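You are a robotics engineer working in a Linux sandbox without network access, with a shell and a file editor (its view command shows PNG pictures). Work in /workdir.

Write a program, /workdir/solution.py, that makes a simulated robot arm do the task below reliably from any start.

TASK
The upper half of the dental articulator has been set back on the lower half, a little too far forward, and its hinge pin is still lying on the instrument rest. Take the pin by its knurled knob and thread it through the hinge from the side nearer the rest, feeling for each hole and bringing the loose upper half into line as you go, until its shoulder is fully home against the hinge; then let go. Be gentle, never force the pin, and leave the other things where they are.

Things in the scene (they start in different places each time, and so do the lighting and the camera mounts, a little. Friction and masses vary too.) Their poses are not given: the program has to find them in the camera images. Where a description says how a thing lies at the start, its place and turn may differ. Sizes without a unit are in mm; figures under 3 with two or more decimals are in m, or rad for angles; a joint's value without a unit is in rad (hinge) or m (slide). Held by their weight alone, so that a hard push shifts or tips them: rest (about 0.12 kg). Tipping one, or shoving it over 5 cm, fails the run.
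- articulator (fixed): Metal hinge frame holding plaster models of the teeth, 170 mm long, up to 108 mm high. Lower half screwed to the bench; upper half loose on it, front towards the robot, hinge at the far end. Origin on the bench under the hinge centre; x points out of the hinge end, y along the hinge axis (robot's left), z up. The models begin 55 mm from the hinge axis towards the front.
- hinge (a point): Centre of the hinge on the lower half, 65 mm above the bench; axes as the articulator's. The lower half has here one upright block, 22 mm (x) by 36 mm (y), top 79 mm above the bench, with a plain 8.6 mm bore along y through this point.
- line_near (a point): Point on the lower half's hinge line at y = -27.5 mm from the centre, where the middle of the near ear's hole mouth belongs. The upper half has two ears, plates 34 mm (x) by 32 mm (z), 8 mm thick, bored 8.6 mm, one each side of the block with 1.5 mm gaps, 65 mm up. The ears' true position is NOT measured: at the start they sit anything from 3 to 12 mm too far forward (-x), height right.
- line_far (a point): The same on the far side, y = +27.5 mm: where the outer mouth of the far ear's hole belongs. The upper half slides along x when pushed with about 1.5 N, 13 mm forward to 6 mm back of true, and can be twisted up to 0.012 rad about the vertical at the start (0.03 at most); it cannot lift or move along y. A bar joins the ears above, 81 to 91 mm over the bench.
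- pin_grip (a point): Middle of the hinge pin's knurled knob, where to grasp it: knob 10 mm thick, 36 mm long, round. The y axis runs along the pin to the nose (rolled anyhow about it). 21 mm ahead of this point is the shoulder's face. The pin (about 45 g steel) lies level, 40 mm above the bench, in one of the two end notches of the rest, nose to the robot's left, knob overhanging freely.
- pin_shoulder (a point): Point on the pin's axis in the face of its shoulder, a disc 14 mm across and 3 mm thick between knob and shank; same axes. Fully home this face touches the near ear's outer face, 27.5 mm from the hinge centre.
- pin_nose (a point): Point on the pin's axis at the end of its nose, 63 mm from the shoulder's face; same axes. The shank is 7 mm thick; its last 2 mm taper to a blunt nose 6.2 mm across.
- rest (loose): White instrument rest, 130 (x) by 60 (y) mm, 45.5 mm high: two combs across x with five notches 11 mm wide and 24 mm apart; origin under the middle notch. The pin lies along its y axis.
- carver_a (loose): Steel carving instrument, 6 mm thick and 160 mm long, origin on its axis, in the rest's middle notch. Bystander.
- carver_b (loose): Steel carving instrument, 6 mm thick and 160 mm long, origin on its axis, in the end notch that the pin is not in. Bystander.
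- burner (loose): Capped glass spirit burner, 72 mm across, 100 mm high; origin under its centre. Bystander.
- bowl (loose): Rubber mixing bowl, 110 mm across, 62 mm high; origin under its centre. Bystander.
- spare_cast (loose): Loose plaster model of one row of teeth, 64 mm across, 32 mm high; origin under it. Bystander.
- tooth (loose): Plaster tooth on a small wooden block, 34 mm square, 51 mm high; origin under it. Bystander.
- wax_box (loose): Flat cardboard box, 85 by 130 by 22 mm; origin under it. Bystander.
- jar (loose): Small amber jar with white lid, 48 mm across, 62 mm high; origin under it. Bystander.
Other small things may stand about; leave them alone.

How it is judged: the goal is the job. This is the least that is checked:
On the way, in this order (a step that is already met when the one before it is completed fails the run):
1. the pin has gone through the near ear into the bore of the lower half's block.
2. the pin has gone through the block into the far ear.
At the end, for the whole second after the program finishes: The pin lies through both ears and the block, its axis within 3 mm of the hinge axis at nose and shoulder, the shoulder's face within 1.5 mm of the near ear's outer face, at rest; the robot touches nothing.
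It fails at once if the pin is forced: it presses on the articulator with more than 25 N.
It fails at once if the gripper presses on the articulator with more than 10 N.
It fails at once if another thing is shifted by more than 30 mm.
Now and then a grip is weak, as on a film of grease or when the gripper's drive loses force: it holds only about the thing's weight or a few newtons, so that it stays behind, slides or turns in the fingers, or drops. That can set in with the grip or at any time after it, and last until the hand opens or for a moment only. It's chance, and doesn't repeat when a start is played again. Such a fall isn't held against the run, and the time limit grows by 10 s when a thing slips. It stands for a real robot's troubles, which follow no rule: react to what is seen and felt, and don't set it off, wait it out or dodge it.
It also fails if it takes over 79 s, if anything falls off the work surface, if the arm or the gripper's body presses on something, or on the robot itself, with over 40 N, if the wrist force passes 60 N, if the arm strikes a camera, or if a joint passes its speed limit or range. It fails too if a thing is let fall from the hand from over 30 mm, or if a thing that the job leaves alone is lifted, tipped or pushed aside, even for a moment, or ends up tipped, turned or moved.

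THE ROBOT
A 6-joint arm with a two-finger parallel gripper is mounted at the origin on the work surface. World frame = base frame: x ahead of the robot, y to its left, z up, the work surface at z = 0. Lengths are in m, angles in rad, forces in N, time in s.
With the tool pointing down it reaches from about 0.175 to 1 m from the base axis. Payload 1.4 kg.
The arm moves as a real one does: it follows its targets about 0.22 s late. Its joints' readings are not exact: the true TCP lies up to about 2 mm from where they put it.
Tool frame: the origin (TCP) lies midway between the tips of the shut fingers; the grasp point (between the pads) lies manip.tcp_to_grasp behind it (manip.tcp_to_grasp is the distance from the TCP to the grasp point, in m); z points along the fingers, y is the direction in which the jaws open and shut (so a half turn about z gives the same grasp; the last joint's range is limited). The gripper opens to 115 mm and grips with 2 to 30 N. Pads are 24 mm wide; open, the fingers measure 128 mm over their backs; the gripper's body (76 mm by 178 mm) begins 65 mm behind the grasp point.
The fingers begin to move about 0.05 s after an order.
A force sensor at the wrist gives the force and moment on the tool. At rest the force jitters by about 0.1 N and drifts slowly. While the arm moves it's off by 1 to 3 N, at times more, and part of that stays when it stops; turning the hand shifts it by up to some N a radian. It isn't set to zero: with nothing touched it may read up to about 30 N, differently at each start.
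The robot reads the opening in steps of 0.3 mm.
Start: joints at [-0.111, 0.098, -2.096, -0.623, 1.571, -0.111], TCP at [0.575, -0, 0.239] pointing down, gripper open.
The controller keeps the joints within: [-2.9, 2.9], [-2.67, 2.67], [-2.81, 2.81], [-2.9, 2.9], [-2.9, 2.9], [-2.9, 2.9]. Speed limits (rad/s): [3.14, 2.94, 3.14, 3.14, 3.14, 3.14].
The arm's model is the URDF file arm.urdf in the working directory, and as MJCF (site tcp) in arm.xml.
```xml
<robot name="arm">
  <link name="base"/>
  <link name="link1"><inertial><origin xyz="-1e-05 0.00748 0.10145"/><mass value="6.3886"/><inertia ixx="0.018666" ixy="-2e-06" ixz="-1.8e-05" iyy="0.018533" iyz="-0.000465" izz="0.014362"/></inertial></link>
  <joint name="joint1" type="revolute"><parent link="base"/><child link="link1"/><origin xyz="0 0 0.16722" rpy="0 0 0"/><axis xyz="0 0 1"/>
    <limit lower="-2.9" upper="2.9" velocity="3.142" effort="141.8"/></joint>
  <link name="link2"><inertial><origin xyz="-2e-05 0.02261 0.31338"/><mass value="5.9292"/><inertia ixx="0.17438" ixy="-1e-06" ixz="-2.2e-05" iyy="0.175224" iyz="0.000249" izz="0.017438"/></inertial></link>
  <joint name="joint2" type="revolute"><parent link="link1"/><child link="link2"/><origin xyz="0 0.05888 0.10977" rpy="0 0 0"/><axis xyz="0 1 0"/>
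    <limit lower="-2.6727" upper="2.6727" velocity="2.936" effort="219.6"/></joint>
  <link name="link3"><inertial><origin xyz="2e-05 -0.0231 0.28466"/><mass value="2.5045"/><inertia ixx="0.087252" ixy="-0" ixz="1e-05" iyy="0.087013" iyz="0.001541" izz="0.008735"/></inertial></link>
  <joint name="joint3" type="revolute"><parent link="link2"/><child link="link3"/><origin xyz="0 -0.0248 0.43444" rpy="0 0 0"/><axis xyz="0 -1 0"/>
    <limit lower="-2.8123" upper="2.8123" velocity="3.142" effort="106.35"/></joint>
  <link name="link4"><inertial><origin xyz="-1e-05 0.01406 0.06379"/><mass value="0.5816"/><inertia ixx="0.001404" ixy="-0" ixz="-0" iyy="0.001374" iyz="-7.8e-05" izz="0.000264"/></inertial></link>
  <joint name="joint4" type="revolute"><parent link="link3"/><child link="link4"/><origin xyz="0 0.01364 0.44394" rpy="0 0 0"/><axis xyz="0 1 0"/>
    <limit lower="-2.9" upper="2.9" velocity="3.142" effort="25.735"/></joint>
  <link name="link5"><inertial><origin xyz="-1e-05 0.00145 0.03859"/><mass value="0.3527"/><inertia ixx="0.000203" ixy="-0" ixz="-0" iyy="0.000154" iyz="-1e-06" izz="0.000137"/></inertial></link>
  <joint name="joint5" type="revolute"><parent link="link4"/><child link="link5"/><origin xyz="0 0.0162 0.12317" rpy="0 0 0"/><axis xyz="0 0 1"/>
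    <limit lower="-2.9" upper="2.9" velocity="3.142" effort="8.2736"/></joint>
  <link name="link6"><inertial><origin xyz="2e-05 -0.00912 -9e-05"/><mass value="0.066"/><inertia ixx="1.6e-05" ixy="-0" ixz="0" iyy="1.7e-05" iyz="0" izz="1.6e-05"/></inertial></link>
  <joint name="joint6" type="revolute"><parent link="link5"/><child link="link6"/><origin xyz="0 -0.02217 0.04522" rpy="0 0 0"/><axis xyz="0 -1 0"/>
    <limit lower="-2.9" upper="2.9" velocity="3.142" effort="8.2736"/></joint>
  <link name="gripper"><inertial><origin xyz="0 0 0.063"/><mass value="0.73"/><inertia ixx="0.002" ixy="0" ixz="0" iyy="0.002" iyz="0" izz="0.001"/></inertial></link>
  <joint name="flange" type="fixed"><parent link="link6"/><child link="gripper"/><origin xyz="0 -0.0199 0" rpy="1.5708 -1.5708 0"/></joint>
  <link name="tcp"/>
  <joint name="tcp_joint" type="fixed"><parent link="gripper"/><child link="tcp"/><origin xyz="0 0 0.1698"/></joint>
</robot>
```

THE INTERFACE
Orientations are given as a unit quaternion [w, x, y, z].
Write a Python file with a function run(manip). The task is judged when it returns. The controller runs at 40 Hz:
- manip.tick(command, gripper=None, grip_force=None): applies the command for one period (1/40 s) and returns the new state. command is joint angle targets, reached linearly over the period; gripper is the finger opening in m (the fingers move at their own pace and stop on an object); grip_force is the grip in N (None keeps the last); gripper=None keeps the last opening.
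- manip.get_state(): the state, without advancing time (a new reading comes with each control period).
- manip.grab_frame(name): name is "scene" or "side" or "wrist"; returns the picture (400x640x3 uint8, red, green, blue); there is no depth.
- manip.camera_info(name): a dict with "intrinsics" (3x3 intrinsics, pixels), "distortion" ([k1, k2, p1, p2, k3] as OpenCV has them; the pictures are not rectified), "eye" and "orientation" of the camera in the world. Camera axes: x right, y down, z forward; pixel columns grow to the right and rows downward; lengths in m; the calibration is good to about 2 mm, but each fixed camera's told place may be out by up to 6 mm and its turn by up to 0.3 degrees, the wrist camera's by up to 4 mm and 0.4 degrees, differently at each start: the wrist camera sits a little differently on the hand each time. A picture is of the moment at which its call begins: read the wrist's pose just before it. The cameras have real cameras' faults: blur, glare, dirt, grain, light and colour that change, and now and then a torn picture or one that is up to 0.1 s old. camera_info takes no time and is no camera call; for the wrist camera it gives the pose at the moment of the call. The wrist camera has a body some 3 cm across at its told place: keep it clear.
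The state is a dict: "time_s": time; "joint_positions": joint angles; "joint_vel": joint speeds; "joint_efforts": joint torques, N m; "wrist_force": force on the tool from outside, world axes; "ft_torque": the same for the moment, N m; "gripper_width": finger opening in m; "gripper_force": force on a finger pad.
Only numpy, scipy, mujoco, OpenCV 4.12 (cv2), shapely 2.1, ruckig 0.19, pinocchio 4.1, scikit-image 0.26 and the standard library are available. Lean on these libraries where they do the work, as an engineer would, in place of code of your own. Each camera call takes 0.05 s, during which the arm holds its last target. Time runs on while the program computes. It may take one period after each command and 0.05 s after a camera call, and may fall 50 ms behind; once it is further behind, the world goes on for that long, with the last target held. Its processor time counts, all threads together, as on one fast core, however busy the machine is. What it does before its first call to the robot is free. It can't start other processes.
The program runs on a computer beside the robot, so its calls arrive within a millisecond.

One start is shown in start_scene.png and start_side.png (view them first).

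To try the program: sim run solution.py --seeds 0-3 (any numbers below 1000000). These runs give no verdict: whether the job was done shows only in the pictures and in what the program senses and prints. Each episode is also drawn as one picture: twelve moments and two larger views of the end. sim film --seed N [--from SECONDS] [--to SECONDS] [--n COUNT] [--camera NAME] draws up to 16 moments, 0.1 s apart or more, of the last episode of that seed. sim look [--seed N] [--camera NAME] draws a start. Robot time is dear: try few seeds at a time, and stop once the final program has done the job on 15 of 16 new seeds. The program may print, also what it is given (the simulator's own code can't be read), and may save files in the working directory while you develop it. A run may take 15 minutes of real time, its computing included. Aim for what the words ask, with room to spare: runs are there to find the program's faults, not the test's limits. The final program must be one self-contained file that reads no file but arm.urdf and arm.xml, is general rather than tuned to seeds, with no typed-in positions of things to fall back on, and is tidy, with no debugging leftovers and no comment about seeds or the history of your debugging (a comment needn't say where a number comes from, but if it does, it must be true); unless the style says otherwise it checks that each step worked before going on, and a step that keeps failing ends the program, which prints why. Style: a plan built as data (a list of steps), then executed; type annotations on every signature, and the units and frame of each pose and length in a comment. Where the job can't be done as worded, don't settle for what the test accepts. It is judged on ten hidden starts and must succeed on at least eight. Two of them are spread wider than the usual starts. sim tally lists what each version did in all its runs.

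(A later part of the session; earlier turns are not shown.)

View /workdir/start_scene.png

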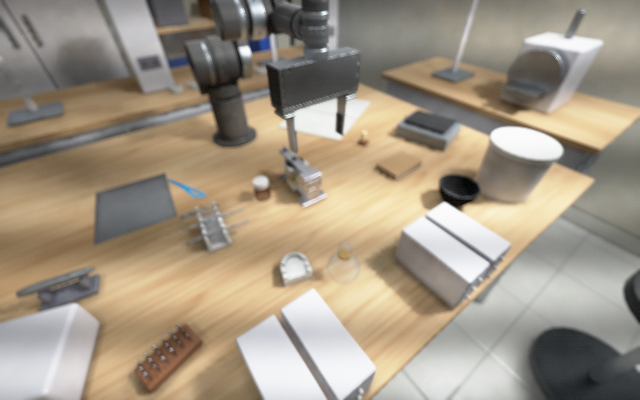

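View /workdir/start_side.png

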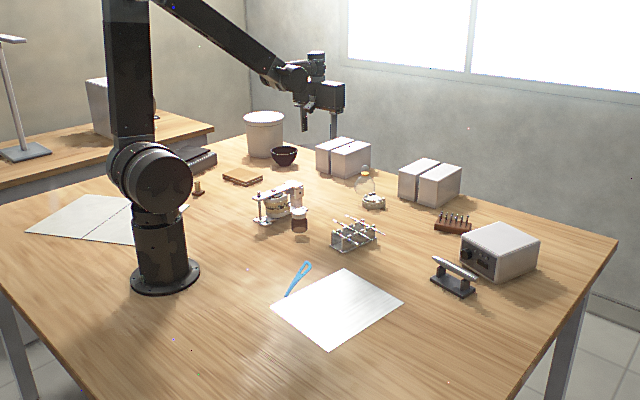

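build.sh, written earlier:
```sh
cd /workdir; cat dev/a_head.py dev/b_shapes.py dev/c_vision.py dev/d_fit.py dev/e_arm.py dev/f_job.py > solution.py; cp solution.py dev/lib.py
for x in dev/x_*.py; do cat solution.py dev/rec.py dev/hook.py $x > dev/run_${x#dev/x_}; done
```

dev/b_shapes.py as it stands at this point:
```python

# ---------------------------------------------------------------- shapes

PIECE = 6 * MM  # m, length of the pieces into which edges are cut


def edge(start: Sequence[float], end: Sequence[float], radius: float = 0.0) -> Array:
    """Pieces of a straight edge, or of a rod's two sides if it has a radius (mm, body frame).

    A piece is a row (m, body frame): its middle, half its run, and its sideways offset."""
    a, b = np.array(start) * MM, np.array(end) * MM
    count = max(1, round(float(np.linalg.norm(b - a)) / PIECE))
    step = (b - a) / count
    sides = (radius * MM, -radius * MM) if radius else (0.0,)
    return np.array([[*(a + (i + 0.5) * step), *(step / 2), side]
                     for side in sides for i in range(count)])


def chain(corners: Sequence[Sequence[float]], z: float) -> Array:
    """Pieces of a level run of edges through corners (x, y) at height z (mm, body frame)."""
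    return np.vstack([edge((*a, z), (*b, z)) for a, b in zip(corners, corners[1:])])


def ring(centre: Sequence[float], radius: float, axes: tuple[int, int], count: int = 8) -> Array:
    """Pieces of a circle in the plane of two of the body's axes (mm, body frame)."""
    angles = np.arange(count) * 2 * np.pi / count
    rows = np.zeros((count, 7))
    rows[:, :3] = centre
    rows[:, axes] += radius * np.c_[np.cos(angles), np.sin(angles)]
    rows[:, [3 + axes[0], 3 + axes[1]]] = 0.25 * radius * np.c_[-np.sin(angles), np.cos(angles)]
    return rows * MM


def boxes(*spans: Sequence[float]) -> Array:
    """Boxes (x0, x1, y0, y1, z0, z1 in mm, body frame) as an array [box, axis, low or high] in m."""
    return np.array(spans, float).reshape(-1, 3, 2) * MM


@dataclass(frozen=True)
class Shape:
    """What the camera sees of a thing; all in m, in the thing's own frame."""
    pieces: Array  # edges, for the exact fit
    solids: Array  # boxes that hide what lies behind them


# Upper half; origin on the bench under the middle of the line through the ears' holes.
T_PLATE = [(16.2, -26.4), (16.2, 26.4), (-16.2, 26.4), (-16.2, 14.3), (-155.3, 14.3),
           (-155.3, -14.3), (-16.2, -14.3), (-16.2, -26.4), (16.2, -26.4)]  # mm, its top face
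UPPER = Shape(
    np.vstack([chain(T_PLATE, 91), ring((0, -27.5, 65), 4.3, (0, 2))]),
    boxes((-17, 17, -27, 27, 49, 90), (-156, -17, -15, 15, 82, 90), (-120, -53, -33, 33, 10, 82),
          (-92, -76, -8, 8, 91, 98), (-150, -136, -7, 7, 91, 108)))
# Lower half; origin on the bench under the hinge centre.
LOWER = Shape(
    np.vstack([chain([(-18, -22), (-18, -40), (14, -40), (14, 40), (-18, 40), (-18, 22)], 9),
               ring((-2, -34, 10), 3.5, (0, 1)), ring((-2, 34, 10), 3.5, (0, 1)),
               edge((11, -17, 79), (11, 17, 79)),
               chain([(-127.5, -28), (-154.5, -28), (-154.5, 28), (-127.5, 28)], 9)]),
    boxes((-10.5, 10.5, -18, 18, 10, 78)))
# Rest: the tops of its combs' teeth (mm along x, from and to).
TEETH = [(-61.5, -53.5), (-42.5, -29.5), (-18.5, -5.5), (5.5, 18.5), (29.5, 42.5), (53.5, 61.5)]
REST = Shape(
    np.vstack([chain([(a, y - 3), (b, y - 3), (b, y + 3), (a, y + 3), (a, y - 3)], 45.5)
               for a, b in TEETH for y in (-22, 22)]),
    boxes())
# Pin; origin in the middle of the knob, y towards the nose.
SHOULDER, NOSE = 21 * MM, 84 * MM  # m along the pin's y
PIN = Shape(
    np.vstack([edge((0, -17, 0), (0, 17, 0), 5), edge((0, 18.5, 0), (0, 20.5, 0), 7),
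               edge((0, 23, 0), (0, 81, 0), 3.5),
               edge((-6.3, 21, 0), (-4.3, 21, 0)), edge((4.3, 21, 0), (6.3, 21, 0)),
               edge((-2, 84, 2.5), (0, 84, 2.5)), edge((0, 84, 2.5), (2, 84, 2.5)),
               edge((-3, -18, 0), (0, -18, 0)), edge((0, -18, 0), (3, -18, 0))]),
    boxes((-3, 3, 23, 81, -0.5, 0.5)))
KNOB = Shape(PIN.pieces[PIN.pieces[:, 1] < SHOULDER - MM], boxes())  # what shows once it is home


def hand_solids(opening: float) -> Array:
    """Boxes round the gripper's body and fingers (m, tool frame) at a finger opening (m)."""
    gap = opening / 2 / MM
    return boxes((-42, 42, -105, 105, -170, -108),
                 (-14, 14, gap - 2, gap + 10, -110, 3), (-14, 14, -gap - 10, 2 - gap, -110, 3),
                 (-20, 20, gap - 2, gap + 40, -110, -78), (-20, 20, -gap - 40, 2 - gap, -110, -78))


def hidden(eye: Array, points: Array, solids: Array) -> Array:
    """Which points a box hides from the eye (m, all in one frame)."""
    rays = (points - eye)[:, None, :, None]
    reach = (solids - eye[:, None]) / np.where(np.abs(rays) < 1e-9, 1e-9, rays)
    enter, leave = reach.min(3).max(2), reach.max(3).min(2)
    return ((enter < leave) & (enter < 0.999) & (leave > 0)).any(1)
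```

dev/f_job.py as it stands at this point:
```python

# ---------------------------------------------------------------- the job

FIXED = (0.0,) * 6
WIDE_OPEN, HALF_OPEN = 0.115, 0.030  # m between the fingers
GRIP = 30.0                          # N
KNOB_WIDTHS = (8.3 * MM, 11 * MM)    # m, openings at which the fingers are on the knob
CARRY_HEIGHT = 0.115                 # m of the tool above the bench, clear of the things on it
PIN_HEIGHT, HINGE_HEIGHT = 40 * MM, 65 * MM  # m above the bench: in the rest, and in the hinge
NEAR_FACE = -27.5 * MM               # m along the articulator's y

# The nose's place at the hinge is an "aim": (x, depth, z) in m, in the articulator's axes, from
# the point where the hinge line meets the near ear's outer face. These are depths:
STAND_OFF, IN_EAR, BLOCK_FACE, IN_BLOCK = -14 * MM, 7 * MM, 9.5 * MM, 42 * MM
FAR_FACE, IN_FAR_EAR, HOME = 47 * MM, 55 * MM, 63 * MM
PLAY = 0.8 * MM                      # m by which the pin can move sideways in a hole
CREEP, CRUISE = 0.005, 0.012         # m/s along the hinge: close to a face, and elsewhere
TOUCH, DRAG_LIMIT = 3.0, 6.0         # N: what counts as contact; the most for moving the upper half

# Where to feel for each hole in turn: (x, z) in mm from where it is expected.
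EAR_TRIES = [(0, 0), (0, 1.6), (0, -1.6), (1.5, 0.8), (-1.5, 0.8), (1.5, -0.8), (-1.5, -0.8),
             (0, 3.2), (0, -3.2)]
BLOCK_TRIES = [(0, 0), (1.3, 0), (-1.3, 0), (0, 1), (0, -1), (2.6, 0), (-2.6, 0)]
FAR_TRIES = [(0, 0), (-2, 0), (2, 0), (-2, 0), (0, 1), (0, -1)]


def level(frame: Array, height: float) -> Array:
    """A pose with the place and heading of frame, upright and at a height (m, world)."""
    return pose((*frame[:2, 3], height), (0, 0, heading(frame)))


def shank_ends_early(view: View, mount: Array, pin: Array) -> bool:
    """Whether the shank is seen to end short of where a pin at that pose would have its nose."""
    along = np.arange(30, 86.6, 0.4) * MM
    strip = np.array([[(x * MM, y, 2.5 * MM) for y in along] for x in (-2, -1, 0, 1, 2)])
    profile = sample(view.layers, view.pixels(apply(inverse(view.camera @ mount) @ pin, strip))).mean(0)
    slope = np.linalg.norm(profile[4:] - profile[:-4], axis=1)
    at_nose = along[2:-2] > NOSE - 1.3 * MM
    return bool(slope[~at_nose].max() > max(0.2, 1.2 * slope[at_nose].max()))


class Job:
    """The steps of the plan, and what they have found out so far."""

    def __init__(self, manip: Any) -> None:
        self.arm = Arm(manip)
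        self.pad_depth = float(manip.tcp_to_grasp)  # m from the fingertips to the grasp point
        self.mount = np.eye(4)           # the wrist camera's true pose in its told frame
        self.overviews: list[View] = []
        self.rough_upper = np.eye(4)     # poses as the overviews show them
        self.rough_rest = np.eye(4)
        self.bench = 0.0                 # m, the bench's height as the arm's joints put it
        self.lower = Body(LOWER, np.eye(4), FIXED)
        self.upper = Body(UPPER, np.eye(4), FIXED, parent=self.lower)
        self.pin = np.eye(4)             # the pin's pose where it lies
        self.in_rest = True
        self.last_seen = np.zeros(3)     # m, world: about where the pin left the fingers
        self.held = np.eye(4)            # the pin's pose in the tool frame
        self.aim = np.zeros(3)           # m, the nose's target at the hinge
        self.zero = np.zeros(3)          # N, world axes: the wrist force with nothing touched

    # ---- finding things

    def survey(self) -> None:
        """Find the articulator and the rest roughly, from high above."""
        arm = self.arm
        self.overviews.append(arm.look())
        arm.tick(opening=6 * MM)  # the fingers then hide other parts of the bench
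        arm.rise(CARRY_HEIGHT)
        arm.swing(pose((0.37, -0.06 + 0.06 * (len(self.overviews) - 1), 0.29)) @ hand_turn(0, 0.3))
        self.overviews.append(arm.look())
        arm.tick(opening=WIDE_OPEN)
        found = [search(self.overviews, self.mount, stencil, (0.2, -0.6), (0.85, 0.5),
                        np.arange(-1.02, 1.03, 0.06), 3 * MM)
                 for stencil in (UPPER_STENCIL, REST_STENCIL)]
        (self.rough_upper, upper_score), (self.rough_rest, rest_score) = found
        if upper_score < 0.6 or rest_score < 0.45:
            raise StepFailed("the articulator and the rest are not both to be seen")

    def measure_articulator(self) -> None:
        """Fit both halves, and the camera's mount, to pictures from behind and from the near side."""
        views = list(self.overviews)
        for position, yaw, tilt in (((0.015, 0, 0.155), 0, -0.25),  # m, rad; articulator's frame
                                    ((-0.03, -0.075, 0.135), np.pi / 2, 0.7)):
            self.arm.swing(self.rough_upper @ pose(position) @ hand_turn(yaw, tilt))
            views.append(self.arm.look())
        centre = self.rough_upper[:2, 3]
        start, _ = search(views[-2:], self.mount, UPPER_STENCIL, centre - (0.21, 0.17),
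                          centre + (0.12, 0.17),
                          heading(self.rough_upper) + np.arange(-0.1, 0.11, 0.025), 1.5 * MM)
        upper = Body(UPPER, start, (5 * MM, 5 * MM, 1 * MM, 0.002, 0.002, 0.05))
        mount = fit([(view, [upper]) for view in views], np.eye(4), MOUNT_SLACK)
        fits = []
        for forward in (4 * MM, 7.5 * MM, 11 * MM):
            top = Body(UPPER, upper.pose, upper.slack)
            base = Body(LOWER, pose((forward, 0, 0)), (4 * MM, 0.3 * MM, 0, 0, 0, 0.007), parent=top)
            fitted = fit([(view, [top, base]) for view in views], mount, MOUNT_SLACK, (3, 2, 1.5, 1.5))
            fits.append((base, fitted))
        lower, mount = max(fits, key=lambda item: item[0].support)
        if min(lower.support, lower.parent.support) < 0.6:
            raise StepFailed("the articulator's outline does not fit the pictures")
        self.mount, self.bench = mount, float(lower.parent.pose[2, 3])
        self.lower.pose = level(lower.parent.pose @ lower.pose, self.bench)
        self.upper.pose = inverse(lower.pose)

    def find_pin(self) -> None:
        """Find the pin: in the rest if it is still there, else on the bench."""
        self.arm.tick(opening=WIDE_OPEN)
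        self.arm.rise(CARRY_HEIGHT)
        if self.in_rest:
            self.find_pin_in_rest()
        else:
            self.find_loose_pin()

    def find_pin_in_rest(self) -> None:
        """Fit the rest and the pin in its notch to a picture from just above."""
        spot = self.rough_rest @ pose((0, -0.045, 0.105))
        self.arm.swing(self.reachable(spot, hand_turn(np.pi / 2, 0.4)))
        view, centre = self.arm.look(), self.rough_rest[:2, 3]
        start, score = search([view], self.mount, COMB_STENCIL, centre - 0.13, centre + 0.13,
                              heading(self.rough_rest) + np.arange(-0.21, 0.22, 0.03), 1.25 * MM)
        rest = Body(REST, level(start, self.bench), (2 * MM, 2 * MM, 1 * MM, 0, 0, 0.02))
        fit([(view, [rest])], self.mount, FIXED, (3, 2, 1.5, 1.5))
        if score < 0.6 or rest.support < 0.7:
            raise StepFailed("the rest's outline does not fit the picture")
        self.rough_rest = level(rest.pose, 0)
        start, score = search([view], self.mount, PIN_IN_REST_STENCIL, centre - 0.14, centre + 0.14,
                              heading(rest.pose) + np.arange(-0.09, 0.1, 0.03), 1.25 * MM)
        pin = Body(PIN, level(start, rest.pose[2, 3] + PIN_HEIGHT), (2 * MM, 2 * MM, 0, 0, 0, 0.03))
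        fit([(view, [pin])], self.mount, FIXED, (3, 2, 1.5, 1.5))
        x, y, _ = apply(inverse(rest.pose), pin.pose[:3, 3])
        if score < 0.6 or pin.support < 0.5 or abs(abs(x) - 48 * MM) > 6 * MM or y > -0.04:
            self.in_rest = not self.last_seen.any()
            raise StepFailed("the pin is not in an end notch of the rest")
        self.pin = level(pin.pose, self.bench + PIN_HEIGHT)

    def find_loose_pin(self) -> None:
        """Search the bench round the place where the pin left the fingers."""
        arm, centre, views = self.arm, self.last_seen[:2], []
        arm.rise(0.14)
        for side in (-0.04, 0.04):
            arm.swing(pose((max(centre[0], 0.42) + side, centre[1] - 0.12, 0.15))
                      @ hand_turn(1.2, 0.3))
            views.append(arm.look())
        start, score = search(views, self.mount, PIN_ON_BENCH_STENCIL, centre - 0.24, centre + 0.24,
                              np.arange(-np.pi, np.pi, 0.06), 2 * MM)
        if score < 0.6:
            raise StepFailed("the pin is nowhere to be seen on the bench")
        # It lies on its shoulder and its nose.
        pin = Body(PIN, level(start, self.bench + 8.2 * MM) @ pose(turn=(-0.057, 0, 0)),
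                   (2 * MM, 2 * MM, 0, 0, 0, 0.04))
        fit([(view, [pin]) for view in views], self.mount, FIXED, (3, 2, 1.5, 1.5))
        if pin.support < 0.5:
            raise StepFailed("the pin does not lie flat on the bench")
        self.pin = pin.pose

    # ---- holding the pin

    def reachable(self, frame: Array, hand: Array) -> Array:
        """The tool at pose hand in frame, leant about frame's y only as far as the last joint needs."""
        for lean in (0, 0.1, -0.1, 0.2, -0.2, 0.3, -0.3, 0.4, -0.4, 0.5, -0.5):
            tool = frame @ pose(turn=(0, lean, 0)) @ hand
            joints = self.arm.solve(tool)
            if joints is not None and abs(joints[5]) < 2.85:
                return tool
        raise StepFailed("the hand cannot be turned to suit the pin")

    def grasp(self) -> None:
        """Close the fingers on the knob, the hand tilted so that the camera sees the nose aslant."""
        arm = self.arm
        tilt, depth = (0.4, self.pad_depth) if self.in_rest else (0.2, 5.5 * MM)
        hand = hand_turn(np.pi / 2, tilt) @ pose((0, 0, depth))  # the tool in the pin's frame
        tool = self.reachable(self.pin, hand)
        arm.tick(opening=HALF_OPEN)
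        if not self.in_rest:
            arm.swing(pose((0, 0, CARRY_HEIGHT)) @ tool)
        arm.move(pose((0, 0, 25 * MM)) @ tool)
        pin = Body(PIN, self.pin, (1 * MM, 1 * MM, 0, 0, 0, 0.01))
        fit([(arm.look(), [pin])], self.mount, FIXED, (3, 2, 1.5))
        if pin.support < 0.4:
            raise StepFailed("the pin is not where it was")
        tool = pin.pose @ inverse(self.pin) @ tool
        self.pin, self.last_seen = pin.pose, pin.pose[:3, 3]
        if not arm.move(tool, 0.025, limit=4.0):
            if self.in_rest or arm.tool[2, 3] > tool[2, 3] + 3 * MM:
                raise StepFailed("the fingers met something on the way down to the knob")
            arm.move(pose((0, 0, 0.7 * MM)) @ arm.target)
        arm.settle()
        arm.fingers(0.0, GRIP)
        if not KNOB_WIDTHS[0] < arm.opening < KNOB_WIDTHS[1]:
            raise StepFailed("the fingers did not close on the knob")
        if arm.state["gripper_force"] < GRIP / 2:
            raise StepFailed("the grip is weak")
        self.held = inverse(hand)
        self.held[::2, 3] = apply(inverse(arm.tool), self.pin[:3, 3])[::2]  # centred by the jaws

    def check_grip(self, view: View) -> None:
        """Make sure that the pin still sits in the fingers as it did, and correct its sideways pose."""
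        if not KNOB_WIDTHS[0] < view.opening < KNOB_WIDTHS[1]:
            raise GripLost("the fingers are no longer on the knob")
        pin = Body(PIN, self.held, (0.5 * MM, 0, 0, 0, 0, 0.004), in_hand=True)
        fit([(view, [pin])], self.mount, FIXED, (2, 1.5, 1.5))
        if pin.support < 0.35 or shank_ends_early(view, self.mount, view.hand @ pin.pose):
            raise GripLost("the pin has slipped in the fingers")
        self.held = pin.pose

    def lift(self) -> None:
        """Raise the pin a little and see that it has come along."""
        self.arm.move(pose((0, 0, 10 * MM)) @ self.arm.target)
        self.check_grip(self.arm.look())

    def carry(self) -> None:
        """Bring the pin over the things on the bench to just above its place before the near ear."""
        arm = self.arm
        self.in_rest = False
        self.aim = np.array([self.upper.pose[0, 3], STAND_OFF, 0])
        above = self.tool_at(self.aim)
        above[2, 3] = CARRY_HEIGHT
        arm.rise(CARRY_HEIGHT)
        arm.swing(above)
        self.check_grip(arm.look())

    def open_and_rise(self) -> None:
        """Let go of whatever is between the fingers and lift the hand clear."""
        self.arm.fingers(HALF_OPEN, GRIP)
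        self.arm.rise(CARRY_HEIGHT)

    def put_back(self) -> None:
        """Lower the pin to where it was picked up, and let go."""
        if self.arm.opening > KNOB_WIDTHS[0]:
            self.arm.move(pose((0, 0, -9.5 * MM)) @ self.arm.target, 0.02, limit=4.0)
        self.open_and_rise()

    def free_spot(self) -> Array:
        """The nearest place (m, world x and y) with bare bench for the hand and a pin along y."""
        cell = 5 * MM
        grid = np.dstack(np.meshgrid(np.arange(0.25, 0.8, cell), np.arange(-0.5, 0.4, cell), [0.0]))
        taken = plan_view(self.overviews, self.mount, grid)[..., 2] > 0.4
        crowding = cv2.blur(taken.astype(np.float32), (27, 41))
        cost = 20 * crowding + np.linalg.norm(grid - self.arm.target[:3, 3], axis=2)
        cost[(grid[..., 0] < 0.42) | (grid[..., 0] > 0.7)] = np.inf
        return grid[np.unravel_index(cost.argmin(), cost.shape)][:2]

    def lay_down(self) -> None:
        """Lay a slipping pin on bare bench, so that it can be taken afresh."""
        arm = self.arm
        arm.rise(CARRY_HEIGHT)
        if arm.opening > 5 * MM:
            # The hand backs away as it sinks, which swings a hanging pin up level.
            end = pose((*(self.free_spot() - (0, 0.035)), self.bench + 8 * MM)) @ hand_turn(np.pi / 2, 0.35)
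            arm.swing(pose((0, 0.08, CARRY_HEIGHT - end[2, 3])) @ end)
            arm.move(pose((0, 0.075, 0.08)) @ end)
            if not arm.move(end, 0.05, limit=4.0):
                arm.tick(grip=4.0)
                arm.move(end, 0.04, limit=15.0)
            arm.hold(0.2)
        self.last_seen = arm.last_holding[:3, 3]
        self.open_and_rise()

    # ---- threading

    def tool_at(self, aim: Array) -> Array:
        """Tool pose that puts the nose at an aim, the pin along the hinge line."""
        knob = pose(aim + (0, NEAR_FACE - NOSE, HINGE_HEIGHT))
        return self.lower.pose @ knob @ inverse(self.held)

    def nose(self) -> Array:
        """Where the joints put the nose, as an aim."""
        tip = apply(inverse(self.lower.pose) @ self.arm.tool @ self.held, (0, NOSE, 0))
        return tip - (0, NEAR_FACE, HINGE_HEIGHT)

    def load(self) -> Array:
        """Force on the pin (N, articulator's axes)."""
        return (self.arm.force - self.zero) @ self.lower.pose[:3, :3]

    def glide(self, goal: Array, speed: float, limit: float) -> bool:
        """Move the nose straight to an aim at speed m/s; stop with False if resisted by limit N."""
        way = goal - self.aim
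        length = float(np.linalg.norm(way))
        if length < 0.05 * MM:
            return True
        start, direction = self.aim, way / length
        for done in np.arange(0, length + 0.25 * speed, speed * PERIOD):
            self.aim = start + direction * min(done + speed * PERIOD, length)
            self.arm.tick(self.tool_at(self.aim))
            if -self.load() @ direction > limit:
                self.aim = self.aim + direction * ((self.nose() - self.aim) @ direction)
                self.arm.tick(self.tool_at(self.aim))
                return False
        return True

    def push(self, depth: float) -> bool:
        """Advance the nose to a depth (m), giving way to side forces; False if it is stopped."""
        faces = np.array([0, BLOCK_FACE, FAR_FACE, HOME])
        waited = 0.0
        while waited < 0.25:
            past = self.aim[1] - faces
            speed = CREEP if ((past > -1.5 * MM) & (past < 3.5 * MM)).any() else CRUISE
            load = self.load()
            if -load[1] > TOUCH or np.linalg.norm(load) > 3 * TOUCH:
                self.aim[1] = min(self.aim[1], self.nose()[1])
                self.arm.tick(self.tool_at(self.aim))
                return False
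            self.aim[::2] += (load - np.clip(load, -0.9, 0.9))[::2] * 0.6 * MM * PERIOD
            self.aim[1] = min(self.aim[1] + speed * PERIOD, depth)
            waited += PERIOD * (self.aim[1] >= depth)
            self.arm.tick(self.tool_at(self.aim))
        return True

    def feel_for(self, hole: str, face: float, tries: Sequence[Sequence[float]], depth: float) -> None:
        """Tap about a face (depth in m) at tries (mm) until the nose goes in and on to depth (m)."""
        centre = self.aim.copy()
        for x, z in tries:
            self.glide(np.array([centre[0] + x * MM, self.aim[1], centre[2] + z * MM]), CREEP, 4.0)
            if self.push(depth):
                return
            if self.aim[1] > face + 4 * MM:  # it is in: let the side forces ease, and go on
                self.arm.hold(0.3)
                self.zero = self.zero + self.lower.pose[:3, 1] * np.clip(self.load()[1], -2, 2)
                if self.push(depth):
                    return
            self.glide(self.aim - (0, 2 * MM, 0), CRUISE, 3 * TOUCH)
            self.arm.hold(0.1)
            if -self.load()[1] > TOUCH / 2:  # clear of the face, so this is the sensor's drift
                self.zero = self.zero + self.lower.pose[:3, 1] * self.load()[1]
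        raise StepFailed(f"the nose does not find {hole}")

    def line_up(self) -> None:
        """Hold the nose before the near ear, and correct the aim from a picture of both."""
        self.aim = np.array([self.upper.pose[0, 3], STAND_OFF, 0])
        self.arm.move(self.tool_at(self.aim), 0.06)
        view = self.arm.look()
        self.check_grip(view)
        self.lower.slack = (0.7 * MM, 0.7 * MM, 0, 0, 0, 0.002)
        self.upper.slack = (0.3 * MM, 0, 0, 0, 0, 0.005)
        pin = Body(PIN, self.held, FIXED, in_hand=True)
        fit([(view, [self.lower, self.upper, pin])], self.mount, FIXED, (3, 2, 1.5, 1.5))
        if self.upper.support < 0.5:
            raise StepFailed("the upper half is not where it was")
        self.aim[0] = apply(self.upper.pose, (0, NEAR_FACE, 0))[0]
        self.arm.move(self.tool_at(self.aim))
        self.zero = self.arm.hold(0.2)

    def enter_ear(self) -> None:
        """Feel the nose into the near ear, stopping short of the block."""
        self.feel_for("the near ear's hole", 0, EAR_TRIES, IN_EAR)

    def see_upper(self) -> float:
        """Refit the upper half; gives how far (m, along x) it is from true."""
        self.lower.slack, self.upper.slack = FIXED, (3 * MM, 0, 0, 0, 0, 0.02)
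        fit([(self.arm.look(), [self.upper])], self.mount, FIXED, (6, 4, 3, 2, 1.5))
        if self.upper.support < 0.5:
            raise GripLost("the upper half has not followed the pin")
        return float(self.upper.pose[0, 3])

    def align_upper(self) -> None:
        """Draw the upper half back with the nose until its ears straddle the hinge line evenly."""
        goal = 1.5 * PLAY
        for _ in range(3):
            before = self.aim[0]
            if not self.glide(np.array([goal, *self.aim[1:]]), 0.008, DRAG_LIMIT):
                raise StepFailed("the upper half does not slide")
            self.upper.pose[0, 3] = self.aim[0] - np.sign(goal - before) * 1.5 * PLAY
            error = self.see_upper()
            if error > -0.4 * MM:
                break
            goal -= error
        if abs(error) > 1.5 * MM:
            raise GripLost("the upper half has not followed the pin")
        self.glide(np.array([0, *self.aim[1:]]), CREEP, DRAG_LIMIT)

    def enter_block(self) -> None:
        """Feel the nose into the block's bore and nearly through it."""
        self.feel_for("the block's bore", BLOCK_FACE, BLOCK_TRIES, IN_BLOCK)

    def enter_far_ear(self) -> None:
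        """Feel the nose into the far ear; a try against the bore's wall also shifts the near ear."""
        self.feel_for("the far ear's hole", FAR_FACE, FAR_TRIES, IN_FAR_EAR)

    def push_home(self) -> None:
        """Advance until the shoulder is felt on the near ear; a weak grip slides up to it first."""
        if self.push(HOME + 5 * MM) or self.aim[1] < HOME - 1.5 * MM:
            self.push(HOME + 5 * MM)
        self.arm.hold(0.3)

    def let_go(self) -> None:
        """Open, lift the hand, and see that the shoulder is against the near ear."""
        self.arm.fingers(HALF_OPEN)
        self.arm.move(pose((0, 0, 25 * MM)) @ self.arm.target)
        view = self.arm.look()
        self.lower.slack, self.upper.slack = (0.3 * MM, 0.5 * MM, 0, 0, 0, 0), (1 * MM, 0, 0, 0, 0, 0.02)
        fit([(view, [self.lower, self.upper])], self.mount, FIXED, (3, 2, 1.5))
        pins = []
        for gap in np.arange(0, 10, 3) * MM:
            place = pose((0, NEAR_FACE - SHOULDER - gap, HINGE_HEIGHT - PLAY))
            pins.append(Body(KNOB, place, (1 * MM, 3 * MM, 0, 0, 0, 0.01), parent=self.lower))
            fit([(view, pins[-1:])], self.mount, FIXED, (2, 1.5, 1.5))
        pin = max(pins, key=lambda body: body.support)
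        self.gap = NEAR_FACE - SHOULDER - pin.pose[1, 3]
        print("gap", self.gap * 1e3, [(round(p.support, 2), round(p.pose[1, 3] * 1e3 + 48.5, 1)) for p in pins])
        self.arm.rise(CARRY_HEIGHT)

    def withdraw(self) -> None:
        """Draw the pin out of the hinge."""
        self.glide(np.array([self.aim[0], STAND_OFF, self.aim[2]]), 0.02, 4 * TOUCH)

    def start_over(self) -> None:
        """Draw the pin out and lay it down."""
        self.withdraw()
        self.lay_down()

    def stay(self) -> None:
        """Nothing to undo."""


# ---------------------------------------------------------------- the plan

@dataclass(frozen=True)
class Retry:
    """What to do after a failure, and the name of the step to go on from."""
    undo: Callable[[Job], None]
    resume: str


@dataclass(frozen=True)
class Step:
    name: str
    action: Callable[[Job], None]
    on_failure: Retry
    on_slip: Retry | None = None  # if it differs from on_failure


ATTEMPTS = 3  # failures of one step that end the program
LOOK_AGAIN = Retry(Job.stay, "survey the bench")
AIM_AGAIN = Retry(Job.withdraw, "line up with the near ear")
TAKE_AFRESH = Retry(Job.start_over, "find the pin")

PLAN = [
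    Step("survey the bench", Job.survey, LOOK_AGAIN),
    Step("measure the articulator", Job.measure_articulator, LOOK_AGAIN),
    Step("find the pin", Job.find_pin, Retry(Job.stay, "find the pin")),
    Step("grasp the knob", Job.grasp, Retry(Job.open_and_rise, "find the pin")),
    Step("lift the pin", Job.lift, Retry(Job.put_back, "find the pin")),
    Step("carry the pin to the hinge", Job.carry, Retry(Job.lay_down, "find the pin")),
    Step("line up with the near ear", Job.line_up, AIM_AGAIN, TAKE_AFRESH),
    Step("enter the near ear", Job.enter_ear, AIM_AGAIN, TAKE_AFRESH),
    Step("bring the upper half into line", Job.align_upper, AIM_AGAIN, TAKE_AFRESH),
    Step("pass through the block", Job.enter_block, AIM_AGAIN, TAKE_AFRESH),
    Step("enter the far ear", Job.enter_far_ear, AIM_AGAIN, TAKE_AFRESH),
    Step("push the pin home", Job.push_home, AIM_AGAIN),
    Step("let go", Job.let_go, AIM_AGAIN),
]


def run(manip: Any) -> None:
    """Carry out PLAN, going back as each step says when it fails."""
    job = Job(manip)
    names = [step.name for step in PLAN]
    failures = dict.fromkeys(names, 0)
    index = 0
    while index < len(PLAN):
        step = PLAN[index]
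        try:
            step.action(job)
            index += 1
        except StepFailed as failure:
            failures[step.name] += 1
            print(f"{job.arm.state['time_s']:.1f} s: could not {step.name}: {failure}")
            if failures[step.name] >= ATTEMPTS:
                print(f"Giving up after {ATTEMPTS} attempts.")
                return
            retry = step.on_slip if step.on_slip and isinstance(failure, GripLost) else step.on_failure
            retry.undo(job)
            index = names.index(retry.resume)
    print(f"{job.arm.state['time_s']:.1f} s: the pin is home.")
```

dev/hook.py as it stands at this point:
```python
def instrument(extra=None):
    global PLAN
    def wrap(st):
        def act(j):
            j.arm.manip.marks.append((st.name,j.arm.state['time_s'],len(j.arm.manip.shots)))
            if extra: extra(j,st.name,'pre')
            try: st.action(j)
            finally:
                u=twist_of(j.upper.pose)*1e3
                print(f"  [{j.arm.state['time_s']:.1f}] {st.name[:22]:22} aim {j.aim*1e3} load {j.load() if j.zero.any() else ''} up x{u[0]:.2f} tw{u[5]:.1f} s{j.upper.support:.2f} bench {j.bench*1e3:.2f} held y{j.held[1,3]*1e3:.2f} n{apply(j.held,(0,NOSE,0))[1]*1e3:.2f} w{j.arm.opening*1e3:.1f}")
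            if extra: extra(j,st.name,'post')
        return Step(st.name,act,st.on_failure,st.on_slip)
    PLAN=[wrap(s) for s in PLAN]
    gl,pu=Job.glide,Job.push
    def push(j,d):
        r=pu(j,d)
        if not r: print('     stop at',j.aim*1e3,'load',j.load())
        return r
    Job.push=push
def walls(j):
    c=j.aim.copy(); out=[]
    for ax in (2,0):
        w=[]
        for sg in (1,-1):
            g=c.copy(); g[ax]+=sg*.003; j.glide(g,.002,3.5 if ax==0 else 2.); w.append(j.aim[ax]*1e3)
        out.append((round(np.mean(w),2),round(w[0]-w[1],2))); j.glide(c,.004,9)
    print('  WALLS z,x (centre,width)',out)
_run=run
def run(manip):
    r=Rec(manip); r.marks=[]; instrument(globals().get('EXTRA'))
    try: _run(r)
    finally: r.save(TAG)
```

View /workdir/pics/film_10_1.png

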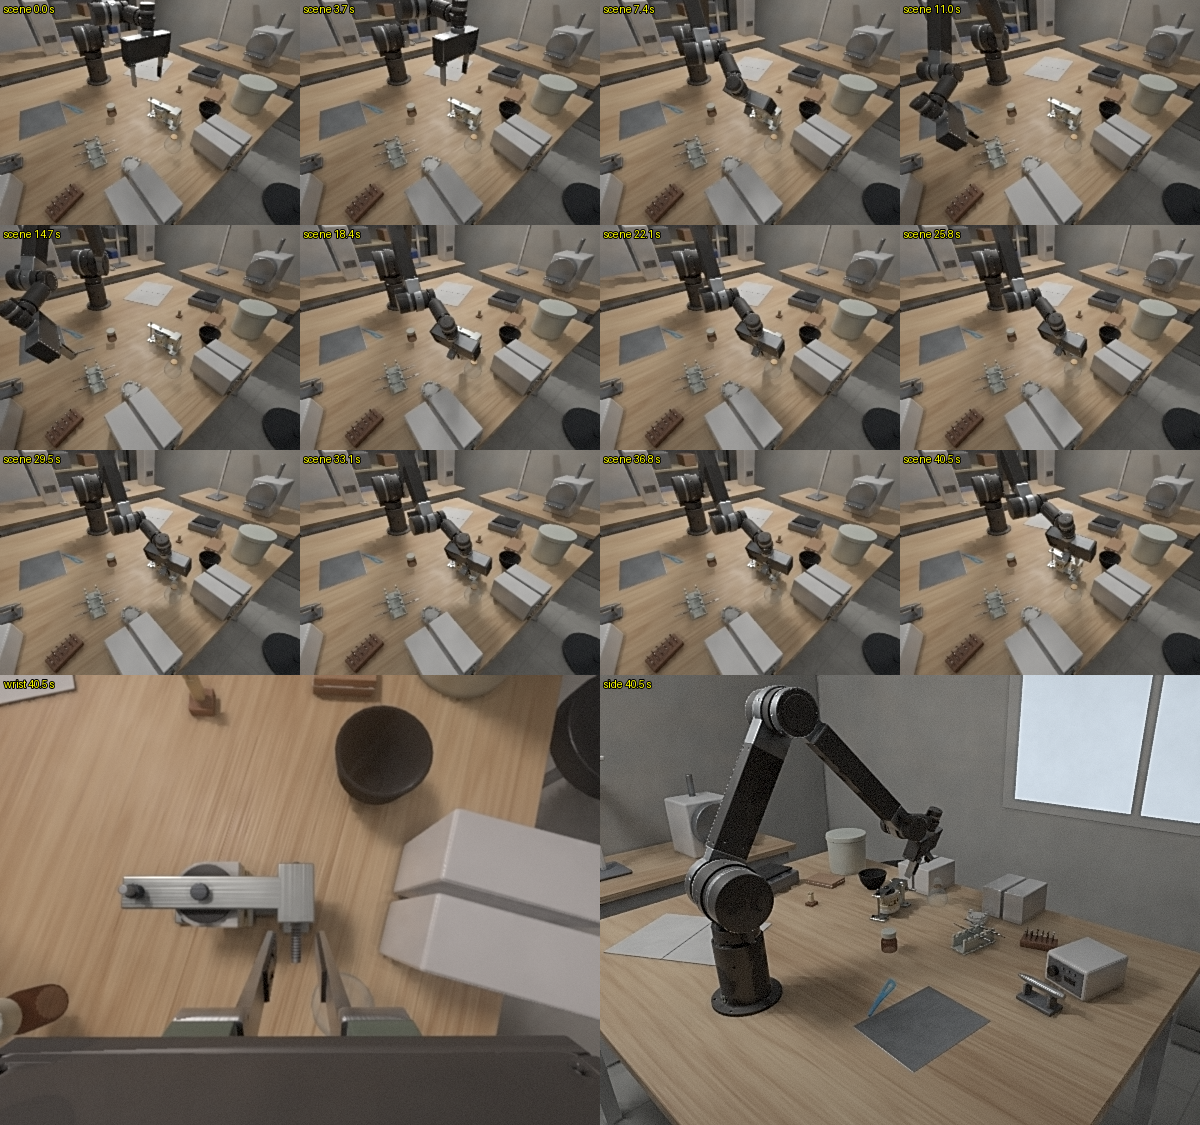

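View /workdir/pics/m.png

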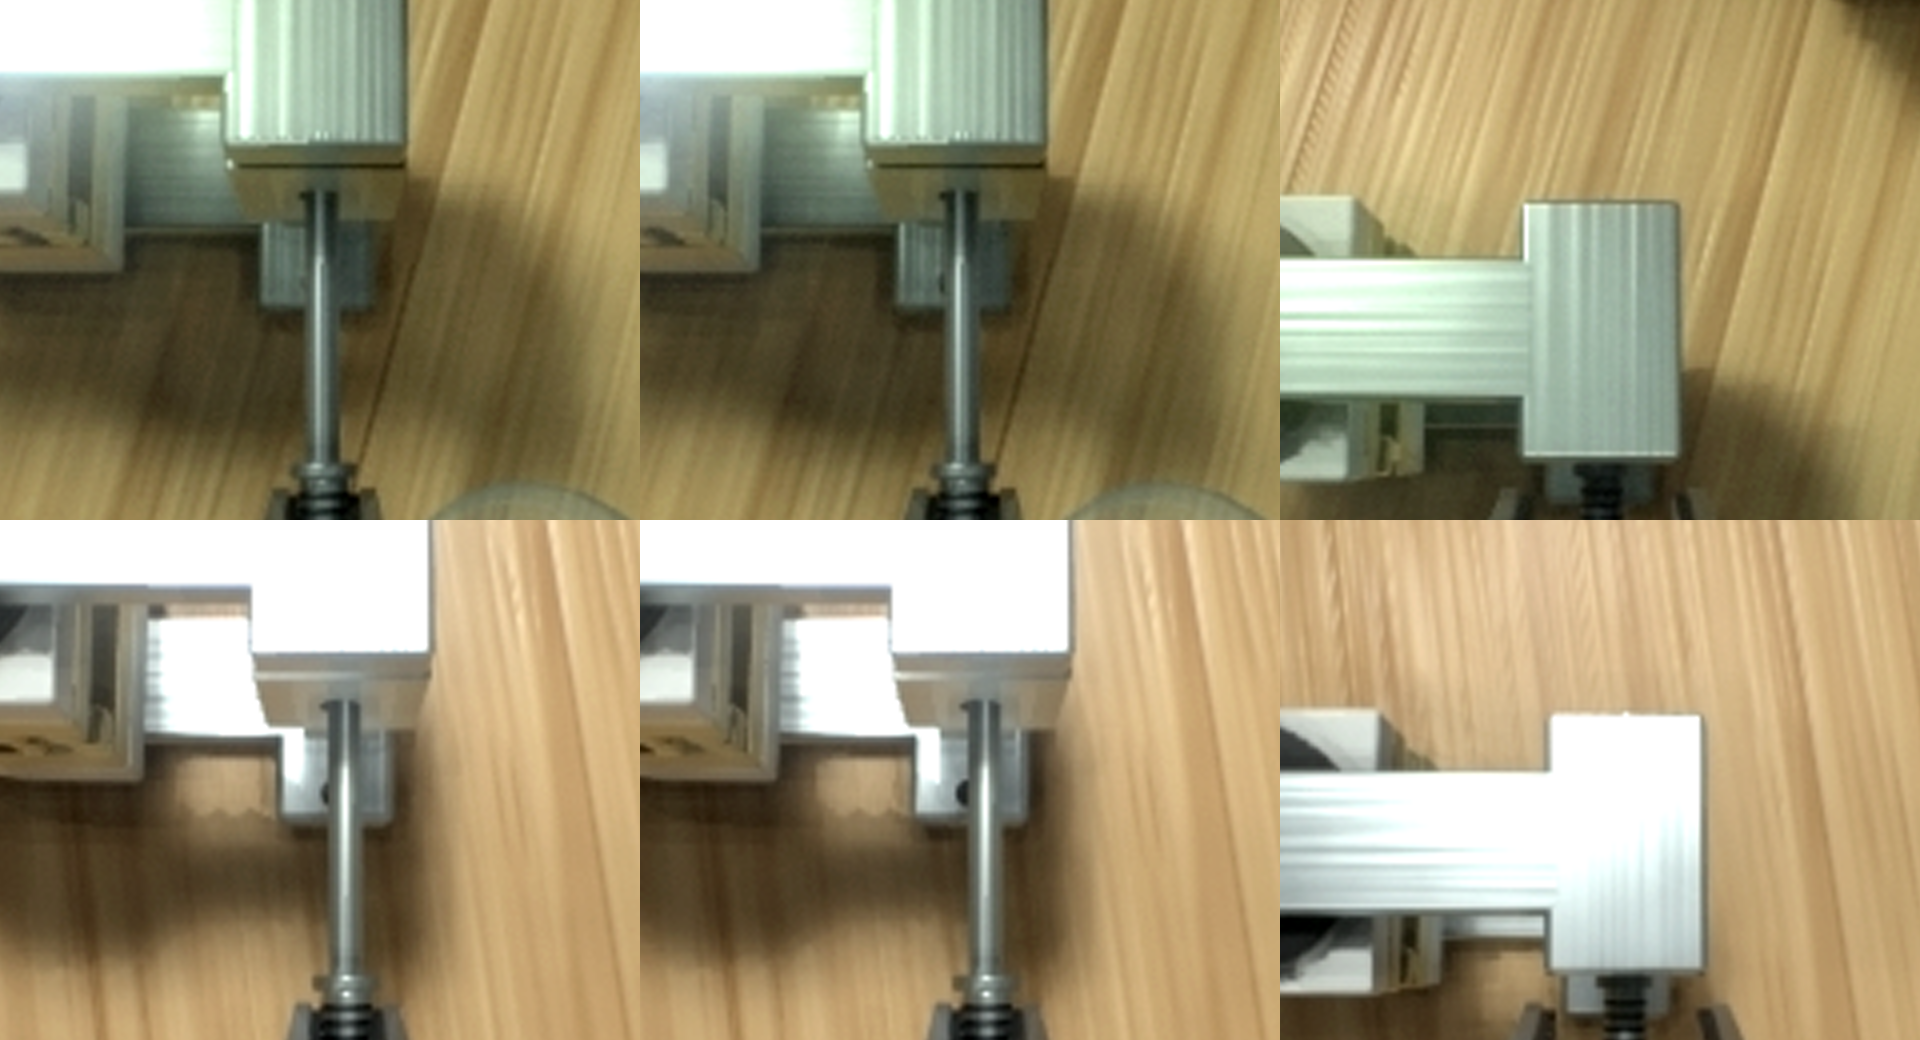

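```bash
cd /workdir; python - <<'E'
s=open('dev/b_shapes.py').read()
s=s.replace("edge((-3, -18, 0), (0, -18, 0)), edge((0, -18, 0), (3, -18, 0))","edge((-3, -18, 3), (0, -18, 3)), edge((0, -18, 3), (3, -18, 3))")
s=s.replace("PIN.pieces[:, 1] < SHOULDER - MM","PIN.pieces[:, 1] < SHOULDER - 0.5 * MM")
open('dev/b_shapes.py','w').write(s)
s=open('dev/f_job.py').read()
a=s.index('    def push_home'); b=s.index('    def withdraw')
s=s[:a]+'''    def push_home(self) -> None:
        """Advance until the shoulder is felt on the near ear; a weak grip slides up to it first."""
        for _ in range(3):
            if self.push(HOME + 4.5 * MM, SEAT):
                raise StepFailed("the shoulder is not felt")
            self.arm.hold(0.3)
            if self.aim[1] > HOME - 1.5 * MM:
                return
        raise StepFailed("the pin sticks short of home")

    def let_go(self) -> None:
        """Open, lift the hand clear, and see that the shoulder is against the near ear."""
        arm = self.arm
        arm.fingers(HALF_OPEN)
        arm.move(pose((0, 0, 30 * MM)) @ arm.target)
        arm.tick(opening=WIDE_OPEN)
        arm.move(self.lower.pose @ pose((0, -0.055, CARRY_HEIGHT)) @ hand_turn(np.pi / 2, 0.5))
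        view = arm.look()
        lower = Body(LOWER, self.lower.pose, (0.5 * MM, 0.5 * MM, 0, 0, 0, 0))
        upper = Body(UPPER, np.eye(4), (1 * MM, 0, 0, 0, 0, 0.02), parent=lower)
        fit([(view, [lower, upper])], self.mount, FIXED, (3, 2, 1.5))
        knobs = [Body(KNOB, pose((0, NEAR_FACE - SHOULDER - gap, HINGE_HEIGHT - PLAY)),
                      (1 * MM, 2 * MM, 0, 0, 0, 0.01), parent=lower) for gap in np.arange(0, 10, 3) * MM]
        for knob in knobs:
            fit([(view, [knob])], self.mount, FIXED, (2, 1.5, 1.5))
        knob = max(knobs, key=lambda body: body.support - 10 * abs(body.pose[1, 3] - knobs[0].pose[1, 3]))
        self.aim = np.array([0, HOME + knob.pose[1, 3] + SHOULDER - NEAR_FACE, -PLAY])
        print("gap", [(round(p.support, 2), round(float(p.pose[1, 3]) * 1e3 + 48.5, 1)) for p in knobs])
        if knob.support < 0.4 or self.aim[1] < HOME - 1.5 * MM:
            raise StepFailed("the shoulder is not seen against the near ear")

    def take_again(self) -> None:
        """Close the fingers on the knob of the pin as it lies in the hinge."""
        arm = self.arm
        self.held = inverse(hand_turn(np.pi / 2, TILT) @ pose((0, 0, self.pad_depth)))
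        self.aim[1] = min(self.aim[1], HOME)
        arm.fingers(HALF_OPEN)
        arm.move(pose((0, 0, 30 * MM)) @ self.tool_at(self.aim))
        arm.move(self.tool_at(self.aim), 0.025, limit=4.0)
        arm.settle()
        self.zero = arm.hold(0.2)
        arm.fingers(0.0, GRIP)

    def grip_anew(self) -> None:
        """Open and close the fingers while the hinge carries the pin."""
        self.arm.fingers(HALF_OPEN)
        self.zero = self.arm.hold(0.2)
        self.arm.fingers(0.0, GRIP)

'''+s[b:]
s=s.replace('''def push(self, depth: float) -> bool:
        """Advance the nose to a depth (m), giving way to side forces; False if it is stopped."""''','''def push(self, depth: float, limit: float = TOUCH) -> bool:
        """Advance the nose to a depth (m), giving way to side forces; False if limit N stops it."""''').replace("if -load[1] > TOUCH or","if -load[1] > limit or")
s=s.replace('''TOUCH, DRAG_LIMIT = 3.0, 6.0         # N: what counts as contact; the most for moving the upper half
''','''TOUCH, SEAT = 3.0, 5.0               # N on the pin: what counts as contact, and as fully home
DRAG_LIMIT = 6.0                     # N, the most for moving the upper half
''')
s=s.replace('''GRIP = 30.0 ''','''TILT = 0.4                           # rad by which the fingers point towards the pin's nose
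GRIP = 30.0 ''').replace("(0.4, self.pad_depth) if self.in_rest else (0.2,","(TILT, self.pad_depth) if self.in_rest else (TILT / 2,").replace("spot, hand_turn(np.pi / 2, 0.4)","spot, hand_turn(np.pi / 2, TILT)")
s=s.replace('Job.push_home, AIM_AGAIN','Job.push_home, Retry(Job.grip_anew, "let go")').replace('Job.let_go, AIM_AGAIN','Job.let_go, Retry(Job.take_again, "push the pin home")')
s=s.replace("self.upper.support < 0.5","self.upper.support < 0.35")
open('dev/f_job.py','w').write(s)
s=open('dev/hook.py').read()
s=s.replace("def push(j,d):","def push(j,d,*a):").replace("pu(j,d)","pu(j,d,*a)").replace("(round(np.mean(w),2),round(w[0]-w[1],2))","(round(float(np.mean(w)),2),round(float(w[0]-w[1]),2))")
s=s.replace("                print(f\"  [","                if st.name[:4] not in ('surv','find','gras','carr','let '): print(f\"  [")
open('dev/hook.py','w').write(s)
E
bash dev/build.sh; sim run dev/run_walls.py --seeds 11,16,22,24
```

```text
seed 11: ran (29.1 s, 1.43 s of it while the program computed)
  peaks (forces smoothed over 0.04 s; joint_speed as a share of its limit): {'wrist_N': 1.45, 'joint_speed': 0.64}
  printed:
      [6.8] measure the articulato aim [0. 0. 0.] load  up x-9.94 tw-0.3 s0.00 bench 0.05 held y0.00 n84.00 w115.0
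      [12.7] lift the pin           aim [0. 0. 0.] load  up x-9.94 tw-0.3 s0.00 bench 0.05 held y-0.00 n-0.00 w9.4
    12.7 s: could not lift the pin: the pin has slipped in the fingers
      [20.2] lift the pin           aim [0. 0. 0.] load  up x-9.94 tw-0.3 s0.00 bench 0.05 held y-0.00 n-0.00 w9.4
    20.2 s: could not lift the pin: the pin has slipped in the fingers
      [27.8] lift the pin           aim [0. 0. 0.] load  up x-9.94 tw-0.3 s0.00 bench 0.05 held y-0.00 n-0.00 w9.4
    27.8 s: could not lift the pin: the pin has slipped in the fingers
    Giving up after 3 attempts.
    saved data/w_71961.pkl
seed 16: ran (59.77 s, 4.92 s of it while the program computed)
  peaks (forces smoothed over 0.04 s; joint_speed as a share of its limit): {'wrist_N': 8.13, 'joint_speed': 0.63}
  printed:
      [7.1] measure the articulato aim [0. 0. 0.] load  up x-9.02 tw-4.0 s0.00 bench -0.02 held y0.00 n84.00 w115.0
      [14.2] lift the pin           aim [0. 0. 0.] load  up x-9.02 tw-4.0 s0.00 bench -0.02 held y-0.15 n-0.22 w9.4
      [19.3] line up with the near  aim [ -9.22 -14.     0.  ] load [ 0.02 -0.05  0.01] up x-9.13 tw-3.2 s0.90 bench -0.02 held y-0.02 n-0.03 w9.4
         stop at [-9.22  2.54  0.  ] load [-0.36 -3.41  0.26]
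         stop at [-9.22  2.5   1.6 ] load [-0.24 -4.34  0.72]
      [25.9] enter the near ear     aim [-9.22  7.   -1.6 ] load [ 0.01 -0.17 -0.56] up x-9.13 tw-3.2 s0.90 bench -0.02 held y-0.02 n-0.03 w9.4
      [28.8] bring the upper half i aim [ 4.17  7.   -1.6 ] load [-0.03 -0.06 -0.5 ] up x7.14 tw-4.2 s0.62 bench -0.02 held y-0.02 n-0.03 w9.4
    28.8 s: could not bring the upper half into line: the upper half has not followed the pin
    39.4 s: could not find the pin: the pin does not lie flat on the bench
    43.0 s: could not find the pin: the pin does not lie flat on the bench
      [52.5] lift the pin           aim [  4.17 -14.    -1.6 ] load [-0.16 -0.03 -0.18] up x7.14 tw-4.2 s0.62 bench -0.02 held y-0.00 n-0.00 w9.1
    52.5 s: could not lift the pin: the pin has slipped in the fingers
    57.5 s: could not find the pin: the pin does not lie flat on the bench
    Giving up after 3 attempts.
    saved data/w_53170.pkl
seed 22: ran (39.26 s, 1.13 s of it while the program computed)
  peaks (forces smoothed over 0.04 s; joint_speed as a share of its limit): {'wrist_N': 6.33, 'joint_speed': 0.64}
  printed:
      [7.0] measure the articulato aim [0. 0. 0.] load  up x-9.70 tw-10.8 s0.00 bench 0.22 held y0.00 n84.00 w115.0
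      [13.1] lift the pin           aim [0. 0. 0.] load  up x-9.70 tw-10.8 s0.00 bench 0.22 held y-0.18 n-0.23 w9.4
      [17.7] line up with the near  aim [-10.25 -14.     0.  ] load [-0.01  0.09  0.06] up x-9.85 tw-14.8 s0.96 bench 0.22 held y-0.19 n-0.29 w9.4
      [20.3] enter the near ear     aim [-10.25   7.     0.  ] load [-0.18  0.02  0.02] up x-9.85 tw-14.8 s0.96 bench 0.22 held y-0.19 n-0.29 w9.4
      [22.7] bring the upper half i aim [0. 7. 0.] load [-0.15  0.01  0.17] up x-0.08 tw-15.3 s0.91 bench 0.22 held y-0.19 n-0.29 w9.4
      [26.4] pass through the block aim [ 0. 42.  0.] load [ 0.02 -0.14 -0.09] up x-0.08 tw-15.3 s0.91 bench 0.22 held y-0.19 n-0.29 w9.4
      [28.4] enter the far ear      aim [ 0. 55.  0.] load [-0.26 -0.09  0.  ] up x-0.08 tw-15.3 s0.91 bench 0.22 held y-0.19 n-0.29 w9.4
      WALLS z,x (centre,width) [(0.44, 1.97), (-0.17, 2.44)]
         stop at [ 0.   62.52  0.  ] load [-1.09 -5.74  0.36]
      [35.9] push the pin home      aim [ 0.   62.52  0.  ] load [-0.27 -5.42 -0.15] up x-0.08 tw-15.3 s0.91 bench 0.22 held y-0.19 n-0.29 w9.4
    gap [(1.0, -0.2), (0.75, -3.0), (0.75, -6.0), (0.62, -9.0)]
    37.9 s: the pin is home.
    saved data/w_40370.pkl
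seed 24: ran (40.31 s, 1.16 s of it while the program computed)
  peaks (forces smoothed over 0.04 s; joint_speed as a share of its limit): {'wrist_N': 6.72, 'joint_speed': 0.63}
  printed:
      [7.0] measure the articulato aim [0. 0. 0.] load  up x-7.36 tw0.5 s0.00 bench 0.28 held y0.00 n84.00 w115.0
      [13.5] lift the pin           aim [0. 0. 0.] load  up x-7.36 tw0.5 s0.00 bench 0.28 held y-0.72 n-0.92 w9.4
      [18.3] line up with the near  aim [ -7.24 -14.     0.  ] load [ 0.06 -0.07 -0.07] up x-7.22 tw-0.9 s0.86 bench 0.28 held y-0.80 n-0.91 w9.4
      [20.9] enter the near ear     aim [-7.24  7.    0.  ] load [-0.   -0.47 -0.28] up x-7.22 tw-0.9 s0.86 bench 0.28 held y-0.80 n-0.91 w9.4
      [23.5] bring the upper half i aim [0. 7. 0.] load [-0.08  0.09 -0.02] up x0.09 tw-0.2 s0.86 bench 0.28 held y-0.80 n-0.91 w9.4
      [27.2] pass through the block aim [ 0.17 42.    0.  ] load [ 0.62 -0.21  0.01] up x0.09 tw-0.2 s0.86 bench 0.28 held y-0.80 n-0.91 w9.4
      [29.1] enter the far ear      aim [ 0.17 55.    0.  ] load [ 0.82 -0.12 -0.04] up x0.09 tw-0.2 s0.86 bench 0.28 held y-0.80 n-0.91 w9.4
      WALLS z,x (centre,width) [(0.01, 2.05), (0.94, 2.36)]
         stop at [ 0.37 63.77  0.  ] load [-0.49 -5.83  0.72]
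      [37.0] push the pin home      aim [ 0.37 63.77  0.  ] load [-0.45 -5.62  0.6 ] up x0.09 tw-0.2 s0.86 bench 0.28 held y-0.80 n-0.91 w9.4
    gap [(0.75, 0.1), (0.5, -3.0), (0.44, -6.0), (0.31, -9.3)]
    39.0 s: the pin is home.
    saved data/w_18502.pkl
seed 11 drawn, picture: /workdir/pics/film_14_11.png
seed 16 drawn, picture: /workdir/pics/film_14_16.png
seed 22 drawn, picture: /workdir/pics/film_14_22.png
seed 24 drawn, picture: /workdir/pics/film_14_24.png
4 run
```

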